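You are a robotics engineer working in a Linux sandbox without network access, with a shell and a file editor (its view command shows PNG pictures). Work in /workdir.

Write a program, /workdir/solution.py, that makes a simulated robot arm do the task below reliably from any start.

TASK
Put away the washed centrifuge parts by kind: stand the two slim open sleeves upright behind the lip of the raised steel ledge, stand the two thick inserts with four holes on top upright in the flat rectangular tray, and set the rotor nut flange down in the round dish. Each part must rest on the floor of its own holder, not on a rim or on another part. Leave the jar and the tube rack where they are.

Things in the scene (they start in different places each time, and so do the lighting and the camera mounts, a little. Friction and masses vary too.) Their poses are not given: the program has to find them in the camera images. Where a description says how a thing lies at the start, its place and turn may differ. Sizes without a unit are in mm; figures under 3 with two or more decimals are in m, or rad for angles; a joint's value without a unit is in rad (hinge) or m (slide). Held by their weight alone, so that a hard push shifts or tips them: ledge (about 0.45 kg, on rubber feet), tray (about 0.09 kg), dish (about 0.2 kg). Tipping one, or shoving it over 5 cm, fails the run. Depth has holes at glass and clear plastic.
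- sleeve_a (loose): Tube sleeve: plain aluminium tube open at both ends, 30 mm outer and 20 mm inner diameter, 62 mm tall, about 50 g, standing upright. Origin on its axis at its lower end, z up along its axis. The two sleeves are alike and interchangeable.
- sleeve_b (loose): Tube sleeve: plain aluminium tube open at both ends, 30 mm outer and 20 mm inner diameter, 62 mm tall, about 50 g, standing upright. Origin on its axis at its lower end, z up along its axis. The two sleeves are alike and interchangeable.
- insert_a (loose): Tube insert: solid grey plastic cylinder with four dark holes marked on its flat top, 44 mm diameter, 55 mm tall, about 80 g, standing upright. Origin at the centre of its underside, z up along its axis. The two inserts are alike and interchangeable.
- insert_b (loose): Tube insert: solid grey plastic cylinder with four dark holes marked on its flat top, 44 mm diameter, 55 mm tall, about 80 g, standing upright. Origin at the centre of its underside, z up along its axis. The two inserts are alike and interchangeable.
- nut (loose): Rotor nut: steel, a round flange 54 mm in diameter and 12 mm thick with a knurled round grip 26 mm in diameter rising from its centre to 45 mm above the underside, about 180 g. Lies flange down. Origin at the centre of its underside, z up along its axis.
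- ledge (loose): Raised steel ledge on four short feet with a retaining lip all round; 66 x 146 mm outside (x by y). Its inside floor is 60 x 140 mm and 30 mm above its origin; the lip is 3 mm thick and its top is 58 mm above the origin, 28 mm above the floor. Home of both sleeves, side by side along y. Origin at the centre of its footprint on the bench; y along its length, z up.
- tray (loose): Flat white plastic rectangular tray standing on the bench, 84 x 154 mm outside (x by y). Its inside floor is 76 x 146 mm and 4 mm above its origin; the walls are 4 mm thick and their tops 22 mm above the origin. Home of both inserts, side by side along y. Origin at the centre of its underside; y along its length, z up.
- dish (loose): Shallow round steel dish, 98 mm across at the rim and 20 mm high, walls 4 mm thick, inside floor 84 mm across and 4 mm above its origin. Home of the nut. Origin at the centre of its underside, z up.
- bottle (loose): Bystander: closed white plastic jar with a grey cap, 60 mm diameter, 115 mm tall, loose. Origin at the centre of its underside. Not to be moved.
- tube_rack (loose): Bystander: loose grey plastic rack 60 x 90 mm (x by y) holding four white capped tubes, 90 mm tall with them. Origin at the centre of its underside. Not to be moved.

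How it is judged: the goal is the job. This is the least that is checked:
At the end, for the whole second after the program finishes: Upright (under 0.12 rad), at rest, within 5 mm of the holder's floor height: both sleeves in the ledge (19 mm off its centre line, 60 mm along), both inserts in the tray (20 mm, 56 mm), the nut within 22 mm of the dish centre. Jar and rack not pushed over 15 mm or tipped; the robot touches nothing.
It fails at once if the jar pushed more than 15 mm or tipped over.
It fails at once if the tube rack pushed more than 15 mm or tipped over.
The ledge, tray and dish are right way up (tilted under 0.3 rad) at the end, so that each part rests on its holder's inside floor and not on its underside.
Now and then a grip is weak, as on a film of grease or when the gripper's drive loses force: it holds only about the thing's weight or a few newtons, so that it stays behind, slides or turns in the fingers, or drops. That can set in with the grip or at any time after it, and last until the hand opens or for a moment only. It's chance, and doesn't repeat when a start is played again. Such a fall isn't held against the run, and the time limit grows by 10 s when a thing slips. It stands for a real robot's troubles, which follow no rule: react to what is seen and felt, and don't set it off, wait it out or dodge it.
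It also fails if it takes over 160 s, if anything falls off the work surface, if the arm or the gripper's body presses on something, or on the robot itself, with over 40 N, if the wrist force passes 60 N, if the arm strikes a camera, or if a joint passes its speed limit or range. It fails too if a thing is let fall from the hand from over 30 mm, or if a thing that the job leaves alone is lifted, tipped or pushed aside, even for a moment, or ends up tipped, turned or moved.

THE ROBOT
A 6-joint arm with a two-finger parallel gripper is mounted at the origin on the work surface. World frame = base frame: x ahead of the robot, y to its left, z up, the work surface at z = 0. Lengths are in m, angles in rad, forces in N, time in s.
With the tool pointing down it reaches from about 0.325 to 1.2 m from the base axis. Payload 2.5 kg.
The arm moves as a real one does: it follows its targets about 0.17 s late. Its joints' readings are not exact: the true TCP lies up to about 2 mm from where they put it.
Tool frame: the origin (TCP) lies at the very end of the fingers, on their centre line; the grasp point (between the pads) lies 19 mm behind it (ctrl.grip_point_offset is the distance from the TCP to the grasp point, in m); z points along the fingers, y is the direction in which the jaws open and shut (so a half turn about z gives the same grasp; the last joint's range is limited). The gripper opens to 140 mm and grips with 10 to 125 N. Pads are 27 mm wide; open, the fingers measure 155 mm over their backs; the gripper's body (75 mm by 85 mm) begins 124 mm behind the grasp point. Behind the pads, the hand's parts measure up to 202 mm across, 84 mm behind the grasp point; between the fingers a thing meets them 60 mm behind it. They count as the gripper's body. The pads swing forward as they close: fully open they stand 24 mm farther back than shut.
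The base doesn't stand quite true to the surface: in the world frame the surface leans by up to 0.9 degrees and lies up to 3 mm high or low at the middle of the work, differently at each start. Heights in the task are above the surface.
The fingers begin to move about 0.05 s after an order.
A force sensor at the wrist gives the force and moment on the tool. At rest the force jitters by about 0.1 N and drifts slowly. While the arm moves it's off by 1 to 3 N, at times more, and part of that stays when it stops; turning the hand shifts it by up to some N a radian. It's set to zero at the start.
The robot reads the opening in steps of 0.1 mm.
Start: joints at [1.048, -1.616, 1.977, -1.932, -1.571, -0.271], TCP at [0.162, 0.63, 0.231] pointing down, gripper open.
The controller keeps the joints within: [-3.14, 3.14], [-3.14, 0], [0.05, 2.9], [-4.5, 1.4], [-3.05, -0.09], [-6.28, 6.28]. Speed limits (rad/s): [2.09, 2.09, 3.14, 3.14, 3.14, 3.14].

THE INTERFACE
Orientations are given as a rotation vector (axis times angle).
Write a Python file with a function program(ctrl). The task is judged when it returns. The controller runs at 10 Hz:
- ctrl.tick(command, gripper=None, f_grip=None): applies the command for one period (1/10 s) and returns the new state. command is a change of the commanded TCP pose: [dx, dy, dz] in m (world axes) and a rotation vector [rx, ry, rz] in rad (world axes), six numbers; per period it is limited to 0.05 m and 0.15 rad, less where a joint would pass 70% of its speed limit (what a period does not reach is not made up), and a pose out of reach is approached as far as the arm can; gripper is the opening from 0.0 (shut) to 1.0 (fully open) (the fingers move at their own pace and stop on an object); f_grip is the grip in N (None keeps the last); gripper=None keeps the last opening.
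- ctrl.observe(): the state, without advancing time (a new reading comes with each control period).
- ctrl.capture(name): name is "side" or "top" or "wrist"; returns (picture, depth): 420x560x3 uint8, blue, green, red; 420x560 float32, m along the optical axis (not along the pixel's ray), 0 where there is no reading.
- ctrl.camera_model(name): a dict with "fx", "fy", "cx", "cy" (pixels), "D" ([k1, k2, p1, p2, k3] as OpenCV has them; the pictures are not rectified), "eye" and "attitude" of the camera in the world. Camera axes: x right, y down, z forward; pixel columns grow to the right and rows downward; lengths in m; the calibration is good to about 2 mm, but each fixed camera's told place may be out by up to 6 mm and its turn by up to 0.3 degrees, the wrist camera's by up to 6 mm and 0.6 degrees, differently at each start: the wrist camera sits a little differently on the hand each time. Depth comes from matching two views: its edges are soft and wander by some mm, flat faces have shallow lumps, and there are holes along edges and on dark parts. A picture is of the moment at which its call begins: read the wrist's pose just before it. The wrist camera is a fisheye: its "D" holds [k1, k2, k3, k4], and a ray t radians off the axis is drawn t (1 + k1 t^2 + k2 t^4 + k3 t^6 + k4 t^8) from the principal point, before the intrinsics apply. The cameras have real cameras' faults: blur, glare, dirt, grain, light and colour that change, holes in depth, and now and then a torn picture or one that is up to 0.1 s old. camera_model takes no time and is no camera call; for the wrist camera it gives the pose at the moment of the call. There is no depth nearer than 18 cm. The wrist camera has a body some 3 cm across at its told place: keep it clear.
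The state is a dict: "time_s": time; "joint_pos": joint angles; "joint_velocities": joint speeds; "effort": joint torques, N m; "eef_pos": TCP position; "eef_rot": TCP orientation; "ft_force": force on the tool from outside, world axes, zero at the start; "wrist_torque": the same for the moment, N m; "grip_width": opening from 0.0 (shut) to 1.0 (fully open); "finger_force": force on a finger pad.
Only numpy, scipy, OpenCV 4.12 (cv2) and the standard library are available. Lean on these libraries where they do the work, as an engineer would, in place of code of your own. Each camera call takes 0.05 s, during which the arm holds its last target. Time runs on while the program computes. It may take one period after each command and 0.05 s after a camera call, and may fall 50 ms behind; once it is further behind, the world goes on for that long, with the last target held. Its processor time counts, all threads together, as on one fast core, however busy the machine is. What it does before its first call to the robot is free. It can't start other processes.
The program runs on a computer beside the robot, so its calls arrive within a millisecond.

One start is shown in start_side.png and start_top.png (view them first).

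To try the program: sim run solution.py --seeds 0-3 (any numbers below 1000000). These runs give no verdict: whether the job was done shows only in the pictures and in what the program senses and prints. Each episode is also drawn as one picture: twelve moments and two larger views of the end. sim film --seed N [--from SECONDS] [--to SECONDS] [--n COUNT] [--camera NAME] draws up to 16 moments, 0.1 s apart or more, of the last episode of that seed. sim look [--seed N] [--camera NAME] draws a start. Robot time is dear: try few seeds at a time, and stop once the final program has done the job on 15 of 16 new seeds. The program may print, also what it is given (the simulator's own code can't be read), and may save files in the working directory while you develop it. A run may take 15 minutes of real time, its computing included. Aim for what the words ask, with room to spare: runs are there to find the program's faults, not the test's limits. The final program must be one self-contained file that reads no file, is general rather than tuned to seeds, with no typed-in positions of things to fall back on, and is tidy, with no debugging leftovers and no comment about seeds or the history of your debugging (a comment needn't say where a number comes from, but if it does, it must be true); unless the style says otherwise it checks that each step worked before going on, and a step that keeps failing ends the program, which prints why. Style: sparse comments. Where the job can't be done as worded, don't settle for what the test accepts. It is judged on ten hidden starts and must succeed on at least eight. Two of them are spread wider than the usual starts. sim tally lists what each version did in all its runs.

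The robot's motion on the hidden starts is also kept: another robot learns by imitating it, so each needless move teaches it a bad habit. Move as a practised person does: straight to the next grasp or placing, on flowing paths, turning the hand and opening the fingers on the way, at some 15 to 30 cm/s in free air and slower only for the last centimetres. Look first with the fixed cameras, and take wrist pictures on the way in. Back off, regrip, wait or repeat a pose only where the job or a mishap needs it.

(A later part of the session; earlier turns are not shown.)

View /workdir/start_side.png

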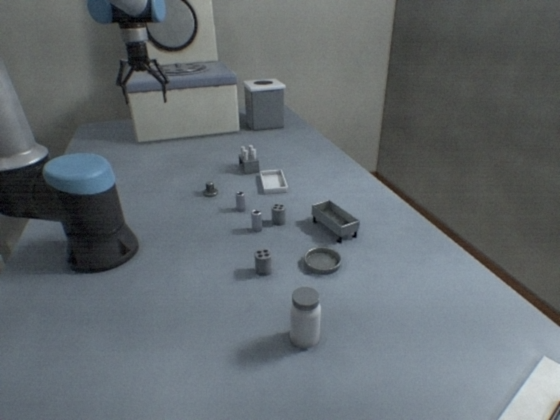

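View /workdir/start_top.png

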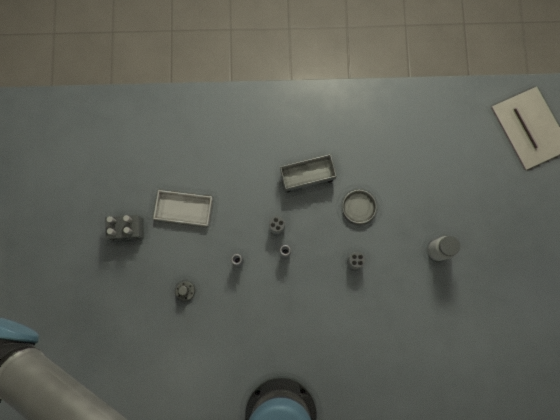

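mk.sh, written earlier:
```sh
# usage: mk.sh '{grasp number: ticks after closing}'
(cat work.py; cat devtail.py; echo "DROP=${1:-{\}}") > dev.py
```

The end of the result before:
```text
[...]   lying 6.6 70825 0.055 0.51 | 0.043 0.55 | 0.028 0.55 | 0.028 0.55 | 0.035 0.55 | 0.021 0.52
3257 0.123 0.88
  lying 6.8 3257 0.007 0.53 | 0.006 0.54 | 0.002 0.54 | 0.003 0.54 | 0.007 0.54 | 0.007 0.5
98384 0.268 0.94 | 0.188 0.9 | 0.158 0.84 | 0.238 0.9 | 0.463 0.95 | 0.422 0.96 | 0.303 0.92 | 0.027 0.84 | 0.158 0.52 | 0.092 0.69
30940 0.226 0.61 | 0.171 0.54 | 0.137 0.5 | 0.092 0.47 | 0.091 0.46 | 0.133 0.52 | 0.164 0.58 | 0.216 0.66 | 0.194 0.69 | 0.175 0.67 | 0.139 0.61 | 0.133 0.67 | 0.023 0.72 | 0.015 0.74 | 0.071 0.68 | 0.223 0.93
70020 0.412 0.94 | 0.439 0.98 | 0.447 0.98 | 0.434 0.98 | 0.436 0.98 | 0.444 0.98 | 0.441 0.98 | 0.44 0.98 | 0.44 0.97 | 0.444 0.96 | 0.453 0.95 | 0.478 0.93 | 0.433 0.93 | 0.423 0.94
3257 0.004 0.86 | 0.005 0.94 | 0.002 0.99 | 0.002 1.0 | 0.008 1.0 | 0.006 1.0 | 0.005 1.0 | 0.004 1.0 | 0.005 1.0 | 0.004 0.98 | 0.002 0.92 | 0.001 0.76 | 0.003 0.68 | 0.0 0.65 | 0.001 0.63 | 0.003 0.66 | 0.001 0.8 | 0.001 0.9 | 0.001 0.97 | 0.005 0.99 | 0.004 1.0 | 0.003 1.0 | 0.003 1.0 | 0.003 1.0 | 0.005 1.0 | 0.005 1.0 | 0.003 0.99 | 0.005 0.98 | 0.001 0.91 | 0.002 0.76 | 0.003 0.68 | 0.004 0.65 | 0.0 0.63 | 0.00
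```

```bash
cd /workdir; sh mk.sh '{1:13}'; cat >> dev.py <<'E'
FORCE=[2]
_ft=Job.find_top
def ft(self,p):
    _ft(self,p)
    if abs(p.tilt-1.57)>.2 or FORCE[0]!=2: return
    FORCE[0]=1; print('   (flipping the answer)'); p.flip()
Job.find_top=ft
E
sim run dev.py --seeds 9
```

```text
seed 9: ran (66.08 s, 0.88 s of it while the program computed)
  peaks (forces smoothed over 0.04 s; joint_speed as a share of its limit): {'wrist_N': 17.95, 'joint_speed': 0.36}
  printed:
       (injected drop)
      5.6 s  insert: it slipped out of the fingers
      6.8 s  insert found, leaning 89 degrees
    holes 0.005 0.54
    holes 0.004 0.55
    holes 0.011 0.55
       (flipping the answer)
     17.0 s  insert: set down in the tray
     19.2 s  insert found, leaning 0 degrees
    holes 0.007 1.0
    holes 0.005 1.0
    holes 0.004 1.0
     26.3 s  insert: moved to where it can be stood up
     35.3 s  insert: set down in the tray
     37.3 s  insert found, leaning 0 degrees
    holes 0.288 0.99
    holes 0.279 0.99
    holes 0.3 0.99
     45.0 s  sleeve: set down in the ledge
     51.2 s  sleeve: set down in the ledge
     57.2 s  insert: set down in the tray
     63.0 s  nut: set down in the dish
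     64.2 s  all five parts were seen standing in their holders
    i[ 0 37  4] s[  1 -34  30] s[ 0 32 30] i[  0 -35   4] n[1 1 4]
    /workdir/logs/3257.pkl
seed 9 drawn, picture: /workdir/pics/film_35_9.png
1 run
```

```bash
cd /workdir; grep -v 'DEBUG(' work.py > solution.py; python3 -m pyflakes solution.py 2>&1 | head; python3 -c "import solution"; awk 'length>120{print NR}' solution.py; sed -n 1,45p solution.py; sim run solution.py --seeds 100-107
```

```text
"""Put the washed centrifuge parts away: sleeves on the ledge, inserts in the tray, nut in the dish.

Things are mapped as (x, y, height above the bench). A hand pose is (x, y, z, yaw, pitch) in
the world, with the jaw axis always level.
"""
from collections import namedtuple
from functools import cache
from itertools import combinations, permutations, product

import cv2
import numpy as np
from scipy.ndimage import map_coordinates
from scipy.optimize import least_squares, minimize
from scipy.signal import lfilter
from scipy.spatial.transform import Rotation

cv2.setNumThreads(1)

# half: radius, or half sides. blocks: the cross-section, as (depth inside the outline from, to, z from, to).
Shape = namedtuple("Shape", "half top blocks")
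SHAPES = {
    "sleeve": Shape((.015,), .062, [(0, .005, 0, .062)]),
    "insert": Shape((.022,), .055, [(0, 1, 0, .055)]),
    "nut": Shape((.027,), .045, [(0, 1, 0, .012), (.014, 1, 0, .045)]),
    "ledge": Shape((.033, .073), .058, [(0, .003, .026, .058), (0, 1, .026, .030)]),
    "tray": Shape((.042, .077), .022, [(0, .004, 0, .022), (0, 1, 0, .004)]),
    "dish": Shape((.049,), .020, [(.001, .006, 0, .020), (.003, 1, 0, .004)]),
    "jar": Shape((.030,), .115, [(0, 1, 0, .115)]),
    "rack": Shape((.030, .045), .090, [(0, 1, 0, .055), (.010, 1, 0, .090)]),
}
# width: diameter where gripped. tip: height of the fingertips on the standing part.
Part = namedtuple("Part", "home width tip")
PARTS = {"sleeve": Part("ledge", .030, .024), "insert": Part("tray", .044, .023), "nut": Part("dish", .026, .017)}
# slots: places along the holder's length. room: how far off its centre a part may stand.
Holder = namedtuple("Holder", "floor slots room")
HOLDERS = {"ledge": Holder(.030, (-.033, .033), (.017, .057)),
           "tray": Holder(.004, (-.034, .034), (.018, .053)),
           "dish": Holder(.004, (0.,), (.017, .017))}
BYSTANDERS = ("jar", "rack")

UP = np.array([0., 0., 1.])
STROKE = .140
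PAD_HALF, PAD_THICK, PAD_LENGTH, PAD_SWING = .0135, .0075, .065, .024


seed 100: ran (36.2 s, 0.45 s of it while the program computed)
  peaks (forces smoothed over 0.04 s; joint_speed as a share of its limit): {'wrist_N': 13.08, 'joint_speed': 0.32}
  printed:
      8.6 s  nut: set down in the dish
     15.3 s  sleeve: set down in the ledge
     21.7 s  sleeve: set down in the ledge
     28.1 s  insert: set down in the tray
     33.8 s  insert: set down in the tray
     34.9 s  all five parts were seen standing in their holders
seed 101: ran (36.34 s, 0.44 s of it while the program computed)
  peaks (forces smoothed over 0.04 s; joint_speed as a share of its limit): {'wrist_N': 12.75, 'joint_speed': 0.3}
  printed:
      8.6 s  insert: set down in the tray
     16.2 s  nut: set down in the dish
     22.3 s  insert: set down in the tray
     28.3 s  sleeve: set down in the ledge
     34.0 s  sleeve: set down in the ledge
     35.0 s  all five parts were seen standing in their holders
seed 102: ran (35.74 s, 0.34 s of it while the program computed)
  peaks (forces smoothed over 0.04 s; joint_speed as a share of its limit): {'wrist_N': 17.95, 'joint_speed': 0.3}
  printed:
      8.5 s  sleeve: set down in the ledge
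     14.8 s  sleeve: set down in the ledge
     20.9 s  nut: set down in the dish
     27.1 s  insert: set down in the tray
     33.3 s  insert: set down in the tray
     34.4 s  all five parts were seen standing in their holders
seed 103: ran (35.89 s, 0.44 s of it while the program computed)
  peaks (forces smoothed over 0.04 s; joint_speed as a share of its limit): {'wrist_N': 21.85, 'joint_speed': 0.27}
  printed:
      8.3 s  insert: set down in the tray
     13.4 s  insert: set down in the tray
     19.9 s  nut: set down in the dish
     27.5 s  sleeve: set down in the ledge
     33.6 s  sleeve: set down in the ledge
     34.6 s  all five parts were seen standing in their holders
seed 104: ran (35.71 s, 0.36 s of it while the program computed)
  peaks (forces smoothed over 0.04 s; joint_speed as a share of its limit): {'wrist_N': 14.53, 'joint_speed': 0.35}
  printed:
      8.8 s  insert: set down in the tray
     15.0 s  insert: set down in the tray
     20.3 s  nut: set down in the dish
     27.1 s  sleeve: set down in the ledge
     33.3 s  sleeve: set down in the ledge
     34.4 s  all five parts were seen standing in their holders
seed 105: ran (41.21 s, 0.31 s of it while the program computed)
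  peaks (forces smoothed over 0.04 s; joint_speed as a share of its limit): {'wrist_N': 16.53, 'joint_speed': 0.36}
  printed:
      7.5 s  insert: set down in the tray
     11.4 s  insert: the grip was weak, so it was put back
     15.4 s  insert: set down in the tray
     23.1 s  sleeve: set down in the ledge
     30.0 s  nut: set down in the dish
     38.8 s  sleeve: set down in the ledge
     39.9 s  all five parts were seen standing in their holders
seed 106: ran (34.86 s, 0.31 s of it while the program computed)
  peaks (forces smoothed over 0.04 s; joint_speed as a share of its limit): {'wrist_N': 15.85, 'joint_speed': 0.24}
  printed:
      7.6 s  sleeve: set down in the ledge
     14.0 s  nut: set down in the dish
     20.3 s  insert: set down in the tray
     25.9 s  insert: set down in the tray
     32.4 s  sleeve: set down in the ledge
     33.6 s  all five parts were seen standing in their holders
seed 107: ran (37.07 s, 0.37 s of it while the program computed)
  peaks (forces smoothed over 0.04 s; joint_speed as a share of its limit): {'wrist_N': 16.46, 'joint_speed': 0.32}
  printed:
      8.0 s  sleeve: set down in the ledge
     13.2 s  sleeve: set down in the ledge
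     19.6 s  insert: set down in the tray
     26.4 s  nut: set down in the dish
     34.6 s  insert: set down in the tray
     35.8 s  all five parts were seen standing in their holders
seed 100 drawn, picture: /workdir/pics/film_43_100.png
seed 101 drawn, picture: /workdir/pics/film_43_101.png
seed 102 drawn, picture: /workdir/pics/film_43_102.png
seed 103 drawn, picture: /workdir/pics/film_43_103.png
seed 104 drawn, picture: /workdir/pics/film_43_104.png
seed 105 drawn, picture: /workdir/pics/film_43_105.png
seed 106 drawn, picture: /workdir/pics/film_43_106.png
seed 107 drawn, picture: /workdir/pics/film_43_107.png
8 run
```

```bash
cd /workdir; sim run solution.py --seeds 108-115 | grep -v 'set down in\|printed\|drawn'; python3 - <<'E'
import cv2,glob,numpy as np
for name,r in (('a',range(100,108)),('b',range(108,116))):
    ims=[]
    for s in r:
        im=cv2.imread(glob.glob('pics/film_*_%d.png'%s)[0])[675:]; im=np.hstack([im[130:340,:600],im[80:290,660:1140]]); cv2.putText(im,str(s),(5,20),0,.7,(0,0,255),2); ims.append(cv2.resize(im,None,fx=1.25,fy=1.25,interpolation=cv2.INTER_CUBIC))
    cv2.imwrite(name+'.png',np.vstack(ims))
E
```

View /workdir/a.png

View /workdir/b.png

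```text
seed 108: ran (39.23 s, 0.38 s of it while the program computed)
  peaks (forces smoothed over 0.04 s; joint_speed as a share of its limit): {'wrist_N': 11.62, 'joint_speed': 0.31}
     37.9 s  all five parts were seen standing in their holders
seed 109: ran (31.95 s, 0.35 s of it while the program computed)
  peaks (forces smoothed over 0.04 s; joint_speed as a share of its limit): {'wrist_N': 17.16, 'joint_speed': 0.24}
     30.6 s  all five parts were seen standing in their holders
seed 110: ran (34.15 s, 0.45 s of it while the program computed)
  peaks (forces smoothed over 0.04 s; joint_speed as a share of its limit): {'wrist_N': 21.25, 'joint_speed': 0.29}
     32.9 s  all five parts were seen standing in their holders
seed 111: ran (34.56 s, 0.26 s of it while the program computed)
  peaks (forces smoothed over 0.04 s; joint_speed as a share of its limit): {'wrist_N': 20.0, 'joint_speed': 0.25}
     17.0 s  sleeve: the grip was weak, so it was put back
     33.3 s  all five parts were seen standing in their holders
seed 112: ran (37.8 s, 0.3 s of it while the program computed)
  peaks (forces smoothed over 0.04 s; joint_speed as a share of its limit): {'wrist_N': 25.12, 'joint_speed': 0.29}
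     12.1 s  sleeve: the grip was weak, so it was put back
     36.5 s  all five parts were seen standing in their holders
seed 113: ran (33.93 s, 0.33 s of it while the program computed)
  peaks (forces smoothed over 0.04 s; joint_speed as a share of its limit): {'wrist_N': 15.57, 'joint_speed': 0.27}
     32.6 s  all five parts were seen standing in their holders
seed 114: ran (36.48 s, 0.48 s of it while the program computed)
  peaks (forces smoothed over 0.04 s; joint_speed as a share of its limit): {'wrist_N': 14.68, 'joint_speed': 0.31}
     35.2 s  all five parts were seen standing in their holders
seed 115: ran (40.2 s, 0.3 s of it while the program computed)
  peaks (forces smoothed over 0.04 s; joint_speed as a share of its limit): {'wrist_N': 19.04, 'joint_speed': 0.32}
      6.0 s  sleeve: the grip was weak, so it was put back
     38.9 s  all five parts were seen standing in their holders
8 run
```

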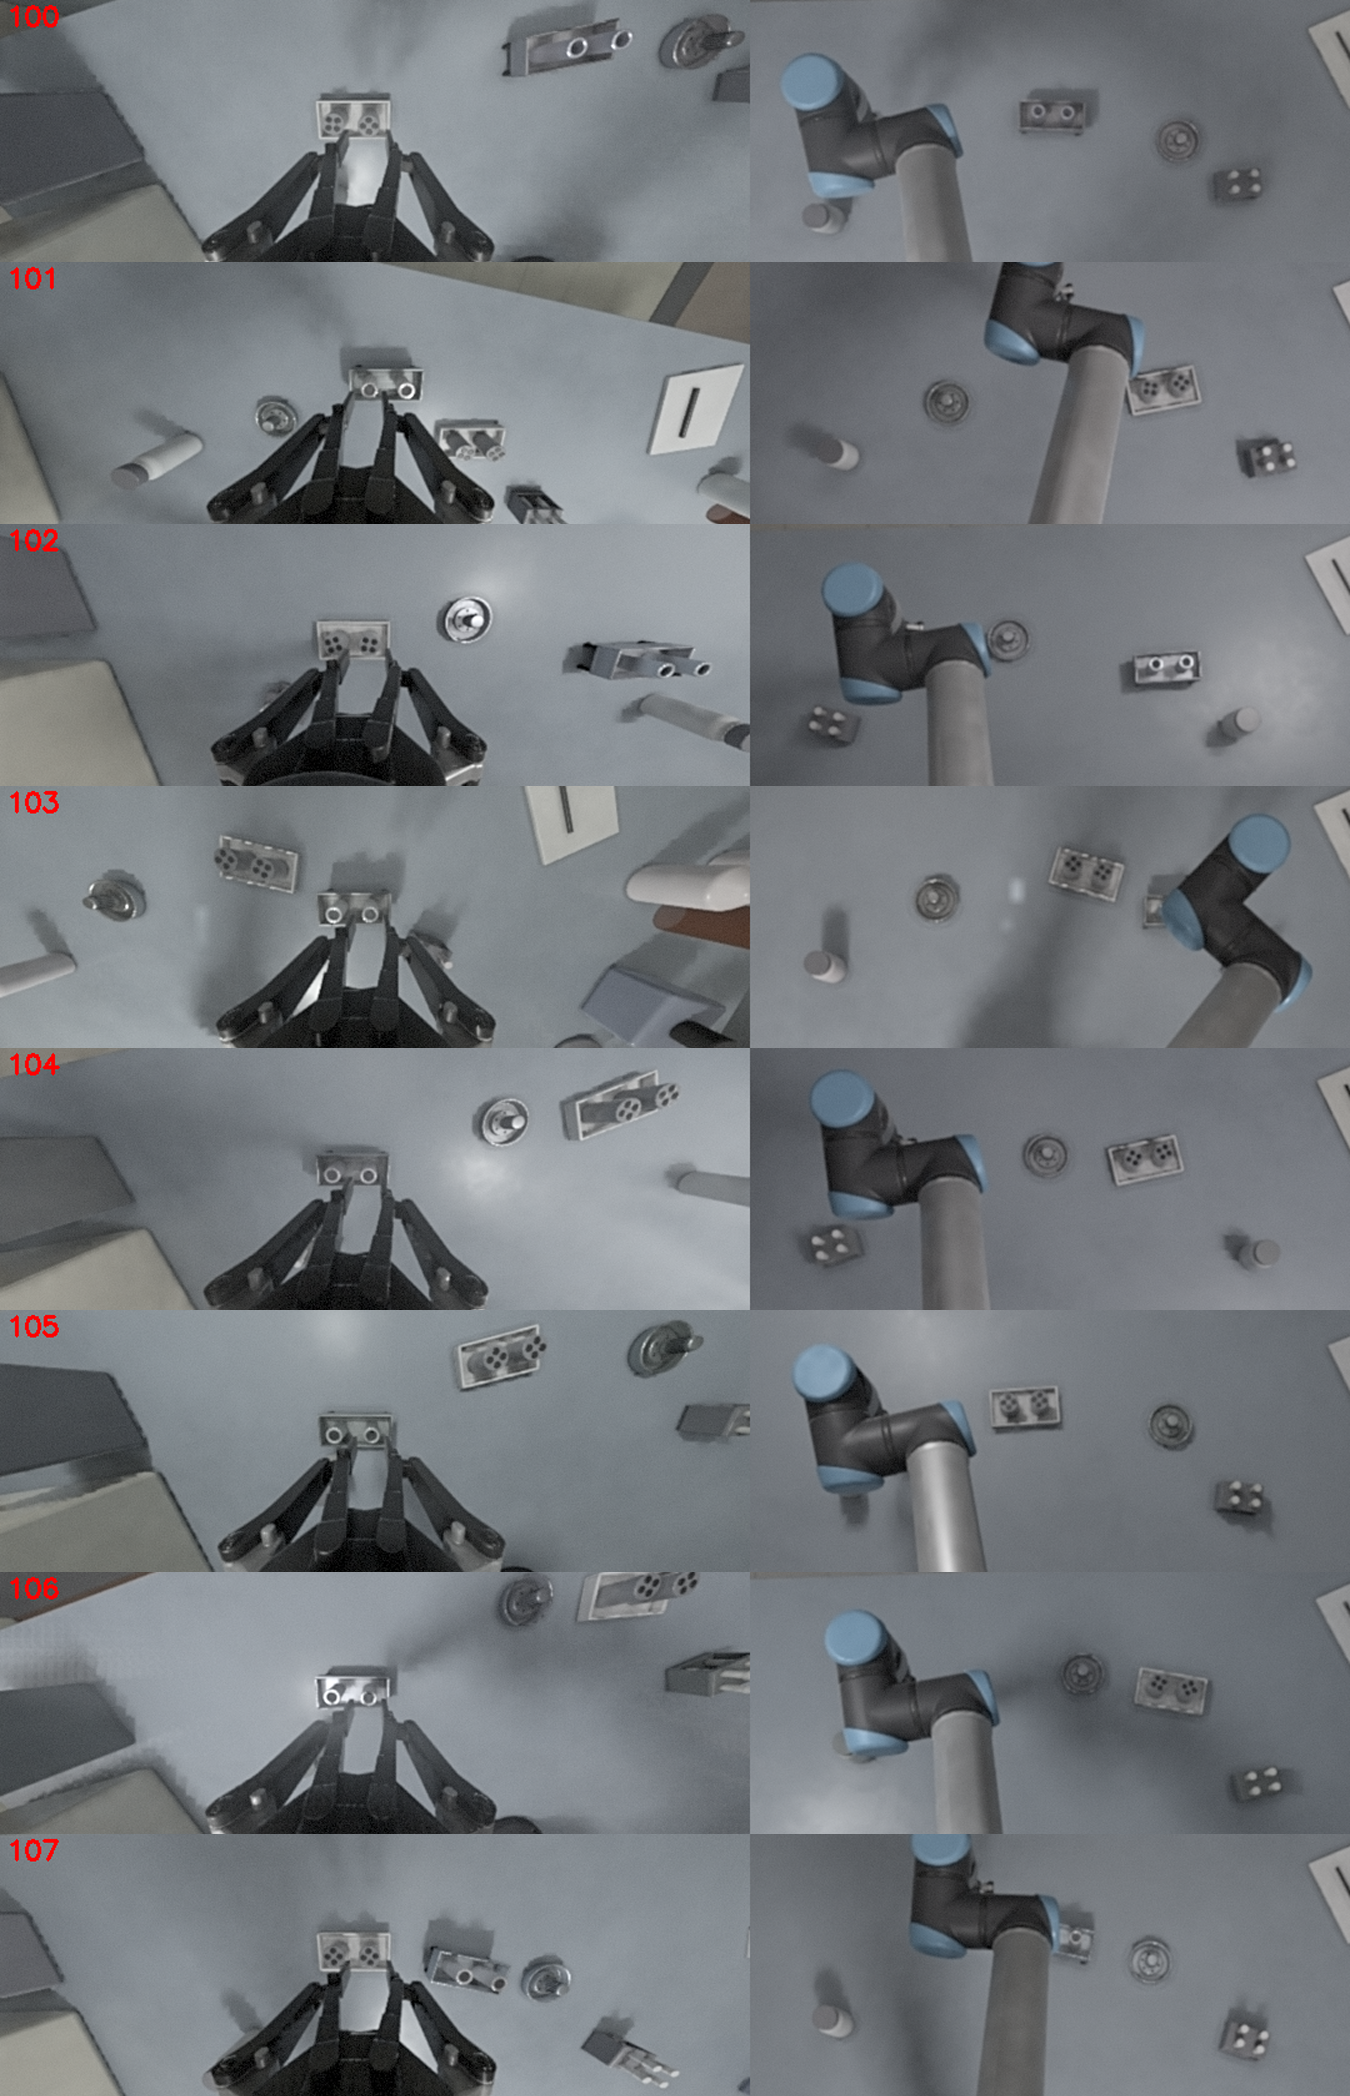

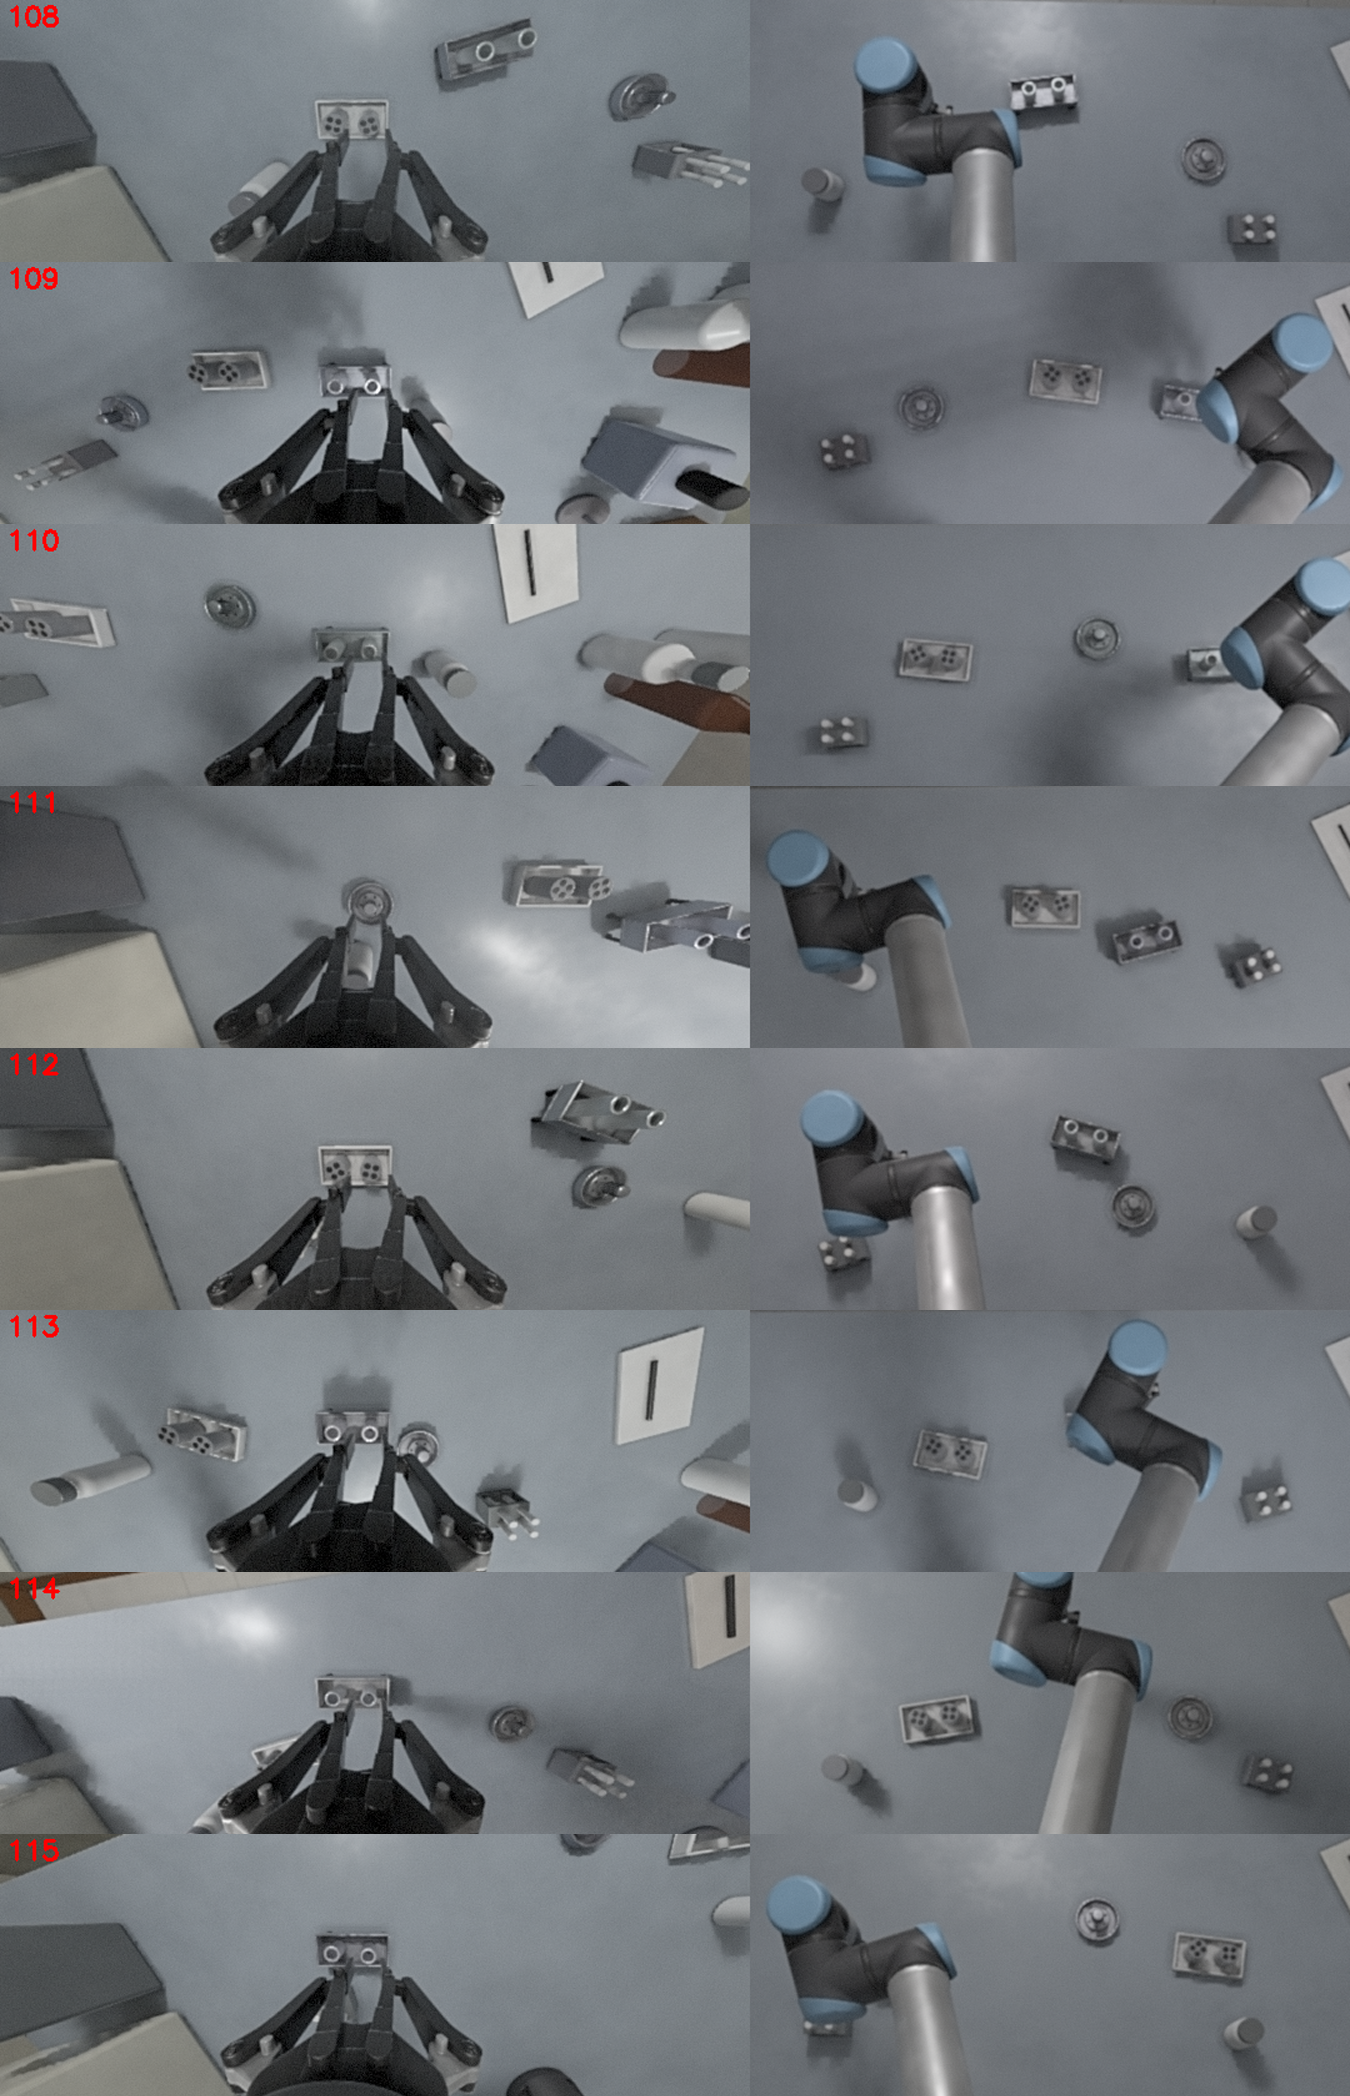

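```bash
cd /workdir; grep -n -i 'debug\|seed\|pickle\|open(\|print(' solution.py; wc -l solution.py; sim tally | tail -25; rm -rf logs data ex1.pkl
```

```text
905:        print(f"{self.arm.state['time_s']:5.1f} s  {text}")
1255:        print(f"Stopped: {failure}.")
1255 solution.py
version 1, dump.py: 2 runs, on seeds 0-1; peak wrist force 0 N, highest fall 0 mm, largest shift of a thing to be left alone 0 mm
version 2, dump.py: 10 runs, on seeds 2-11; peak wrist force 0 N, highest fall 0 mm, largest shift of a thing to be left alone 0 mm
version 3, ex1.py: 1 runs, on seeds 0; peak wrist force 41 N, highest fall 0 mm, largest shift of a thing to be left alone 0 mm
version 4, dev.py: 2 runs, on seeds 0-1; peak wrist force 16 N, highest fall 0 mm, largest shift of a thing to be left alone 0 mm
version 5, dev.py: 8 runs, on seeds 2-9; peak wrist force 18 N, highest fall 0 mm, largest shift of a thing to be left alone 0 mm
version 6, dev.py: 2 runs, on seeds 3-4; peak wrist force 39 N, highest fall 65 mm, largest shift of a thing to be left alone 0 mm
version 7, dev.py: 1 runs, on seeds 3; peak wrist force 14 N, highest fall 48 mm, largest shift of a thing to be left alone 0 mm
version 8, dev.py: 3 runs, on seeds 10-12; peak wrist force 67 N, highest fall 46 mm, largest shift of a thing to be left alone 0 mm
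version 9, dev.py: 3 runs, on seeds 10-12; peak wrist force 38 N, highest fall 47 mm, largest shift of a thing to be left alone 0 mm
version 10, dev.py: 2 runs, on seeds 3,9; peak wrist force 23 N, highest fall 58 mm, largest shift of a thing to be left alone 0 mm
version 11, dev.py: 1 runs, on seeds 9; peak wrist force 18 N, highest fall 22 mm, largest shift of a thing to be left alone 0 mm
version 12, solution.py as it stands: 16 runs, on seeds 100-115; peak wrist force 25 N, highest fall 0 mm, largest shift of a thing to be left alone 0 mm
```

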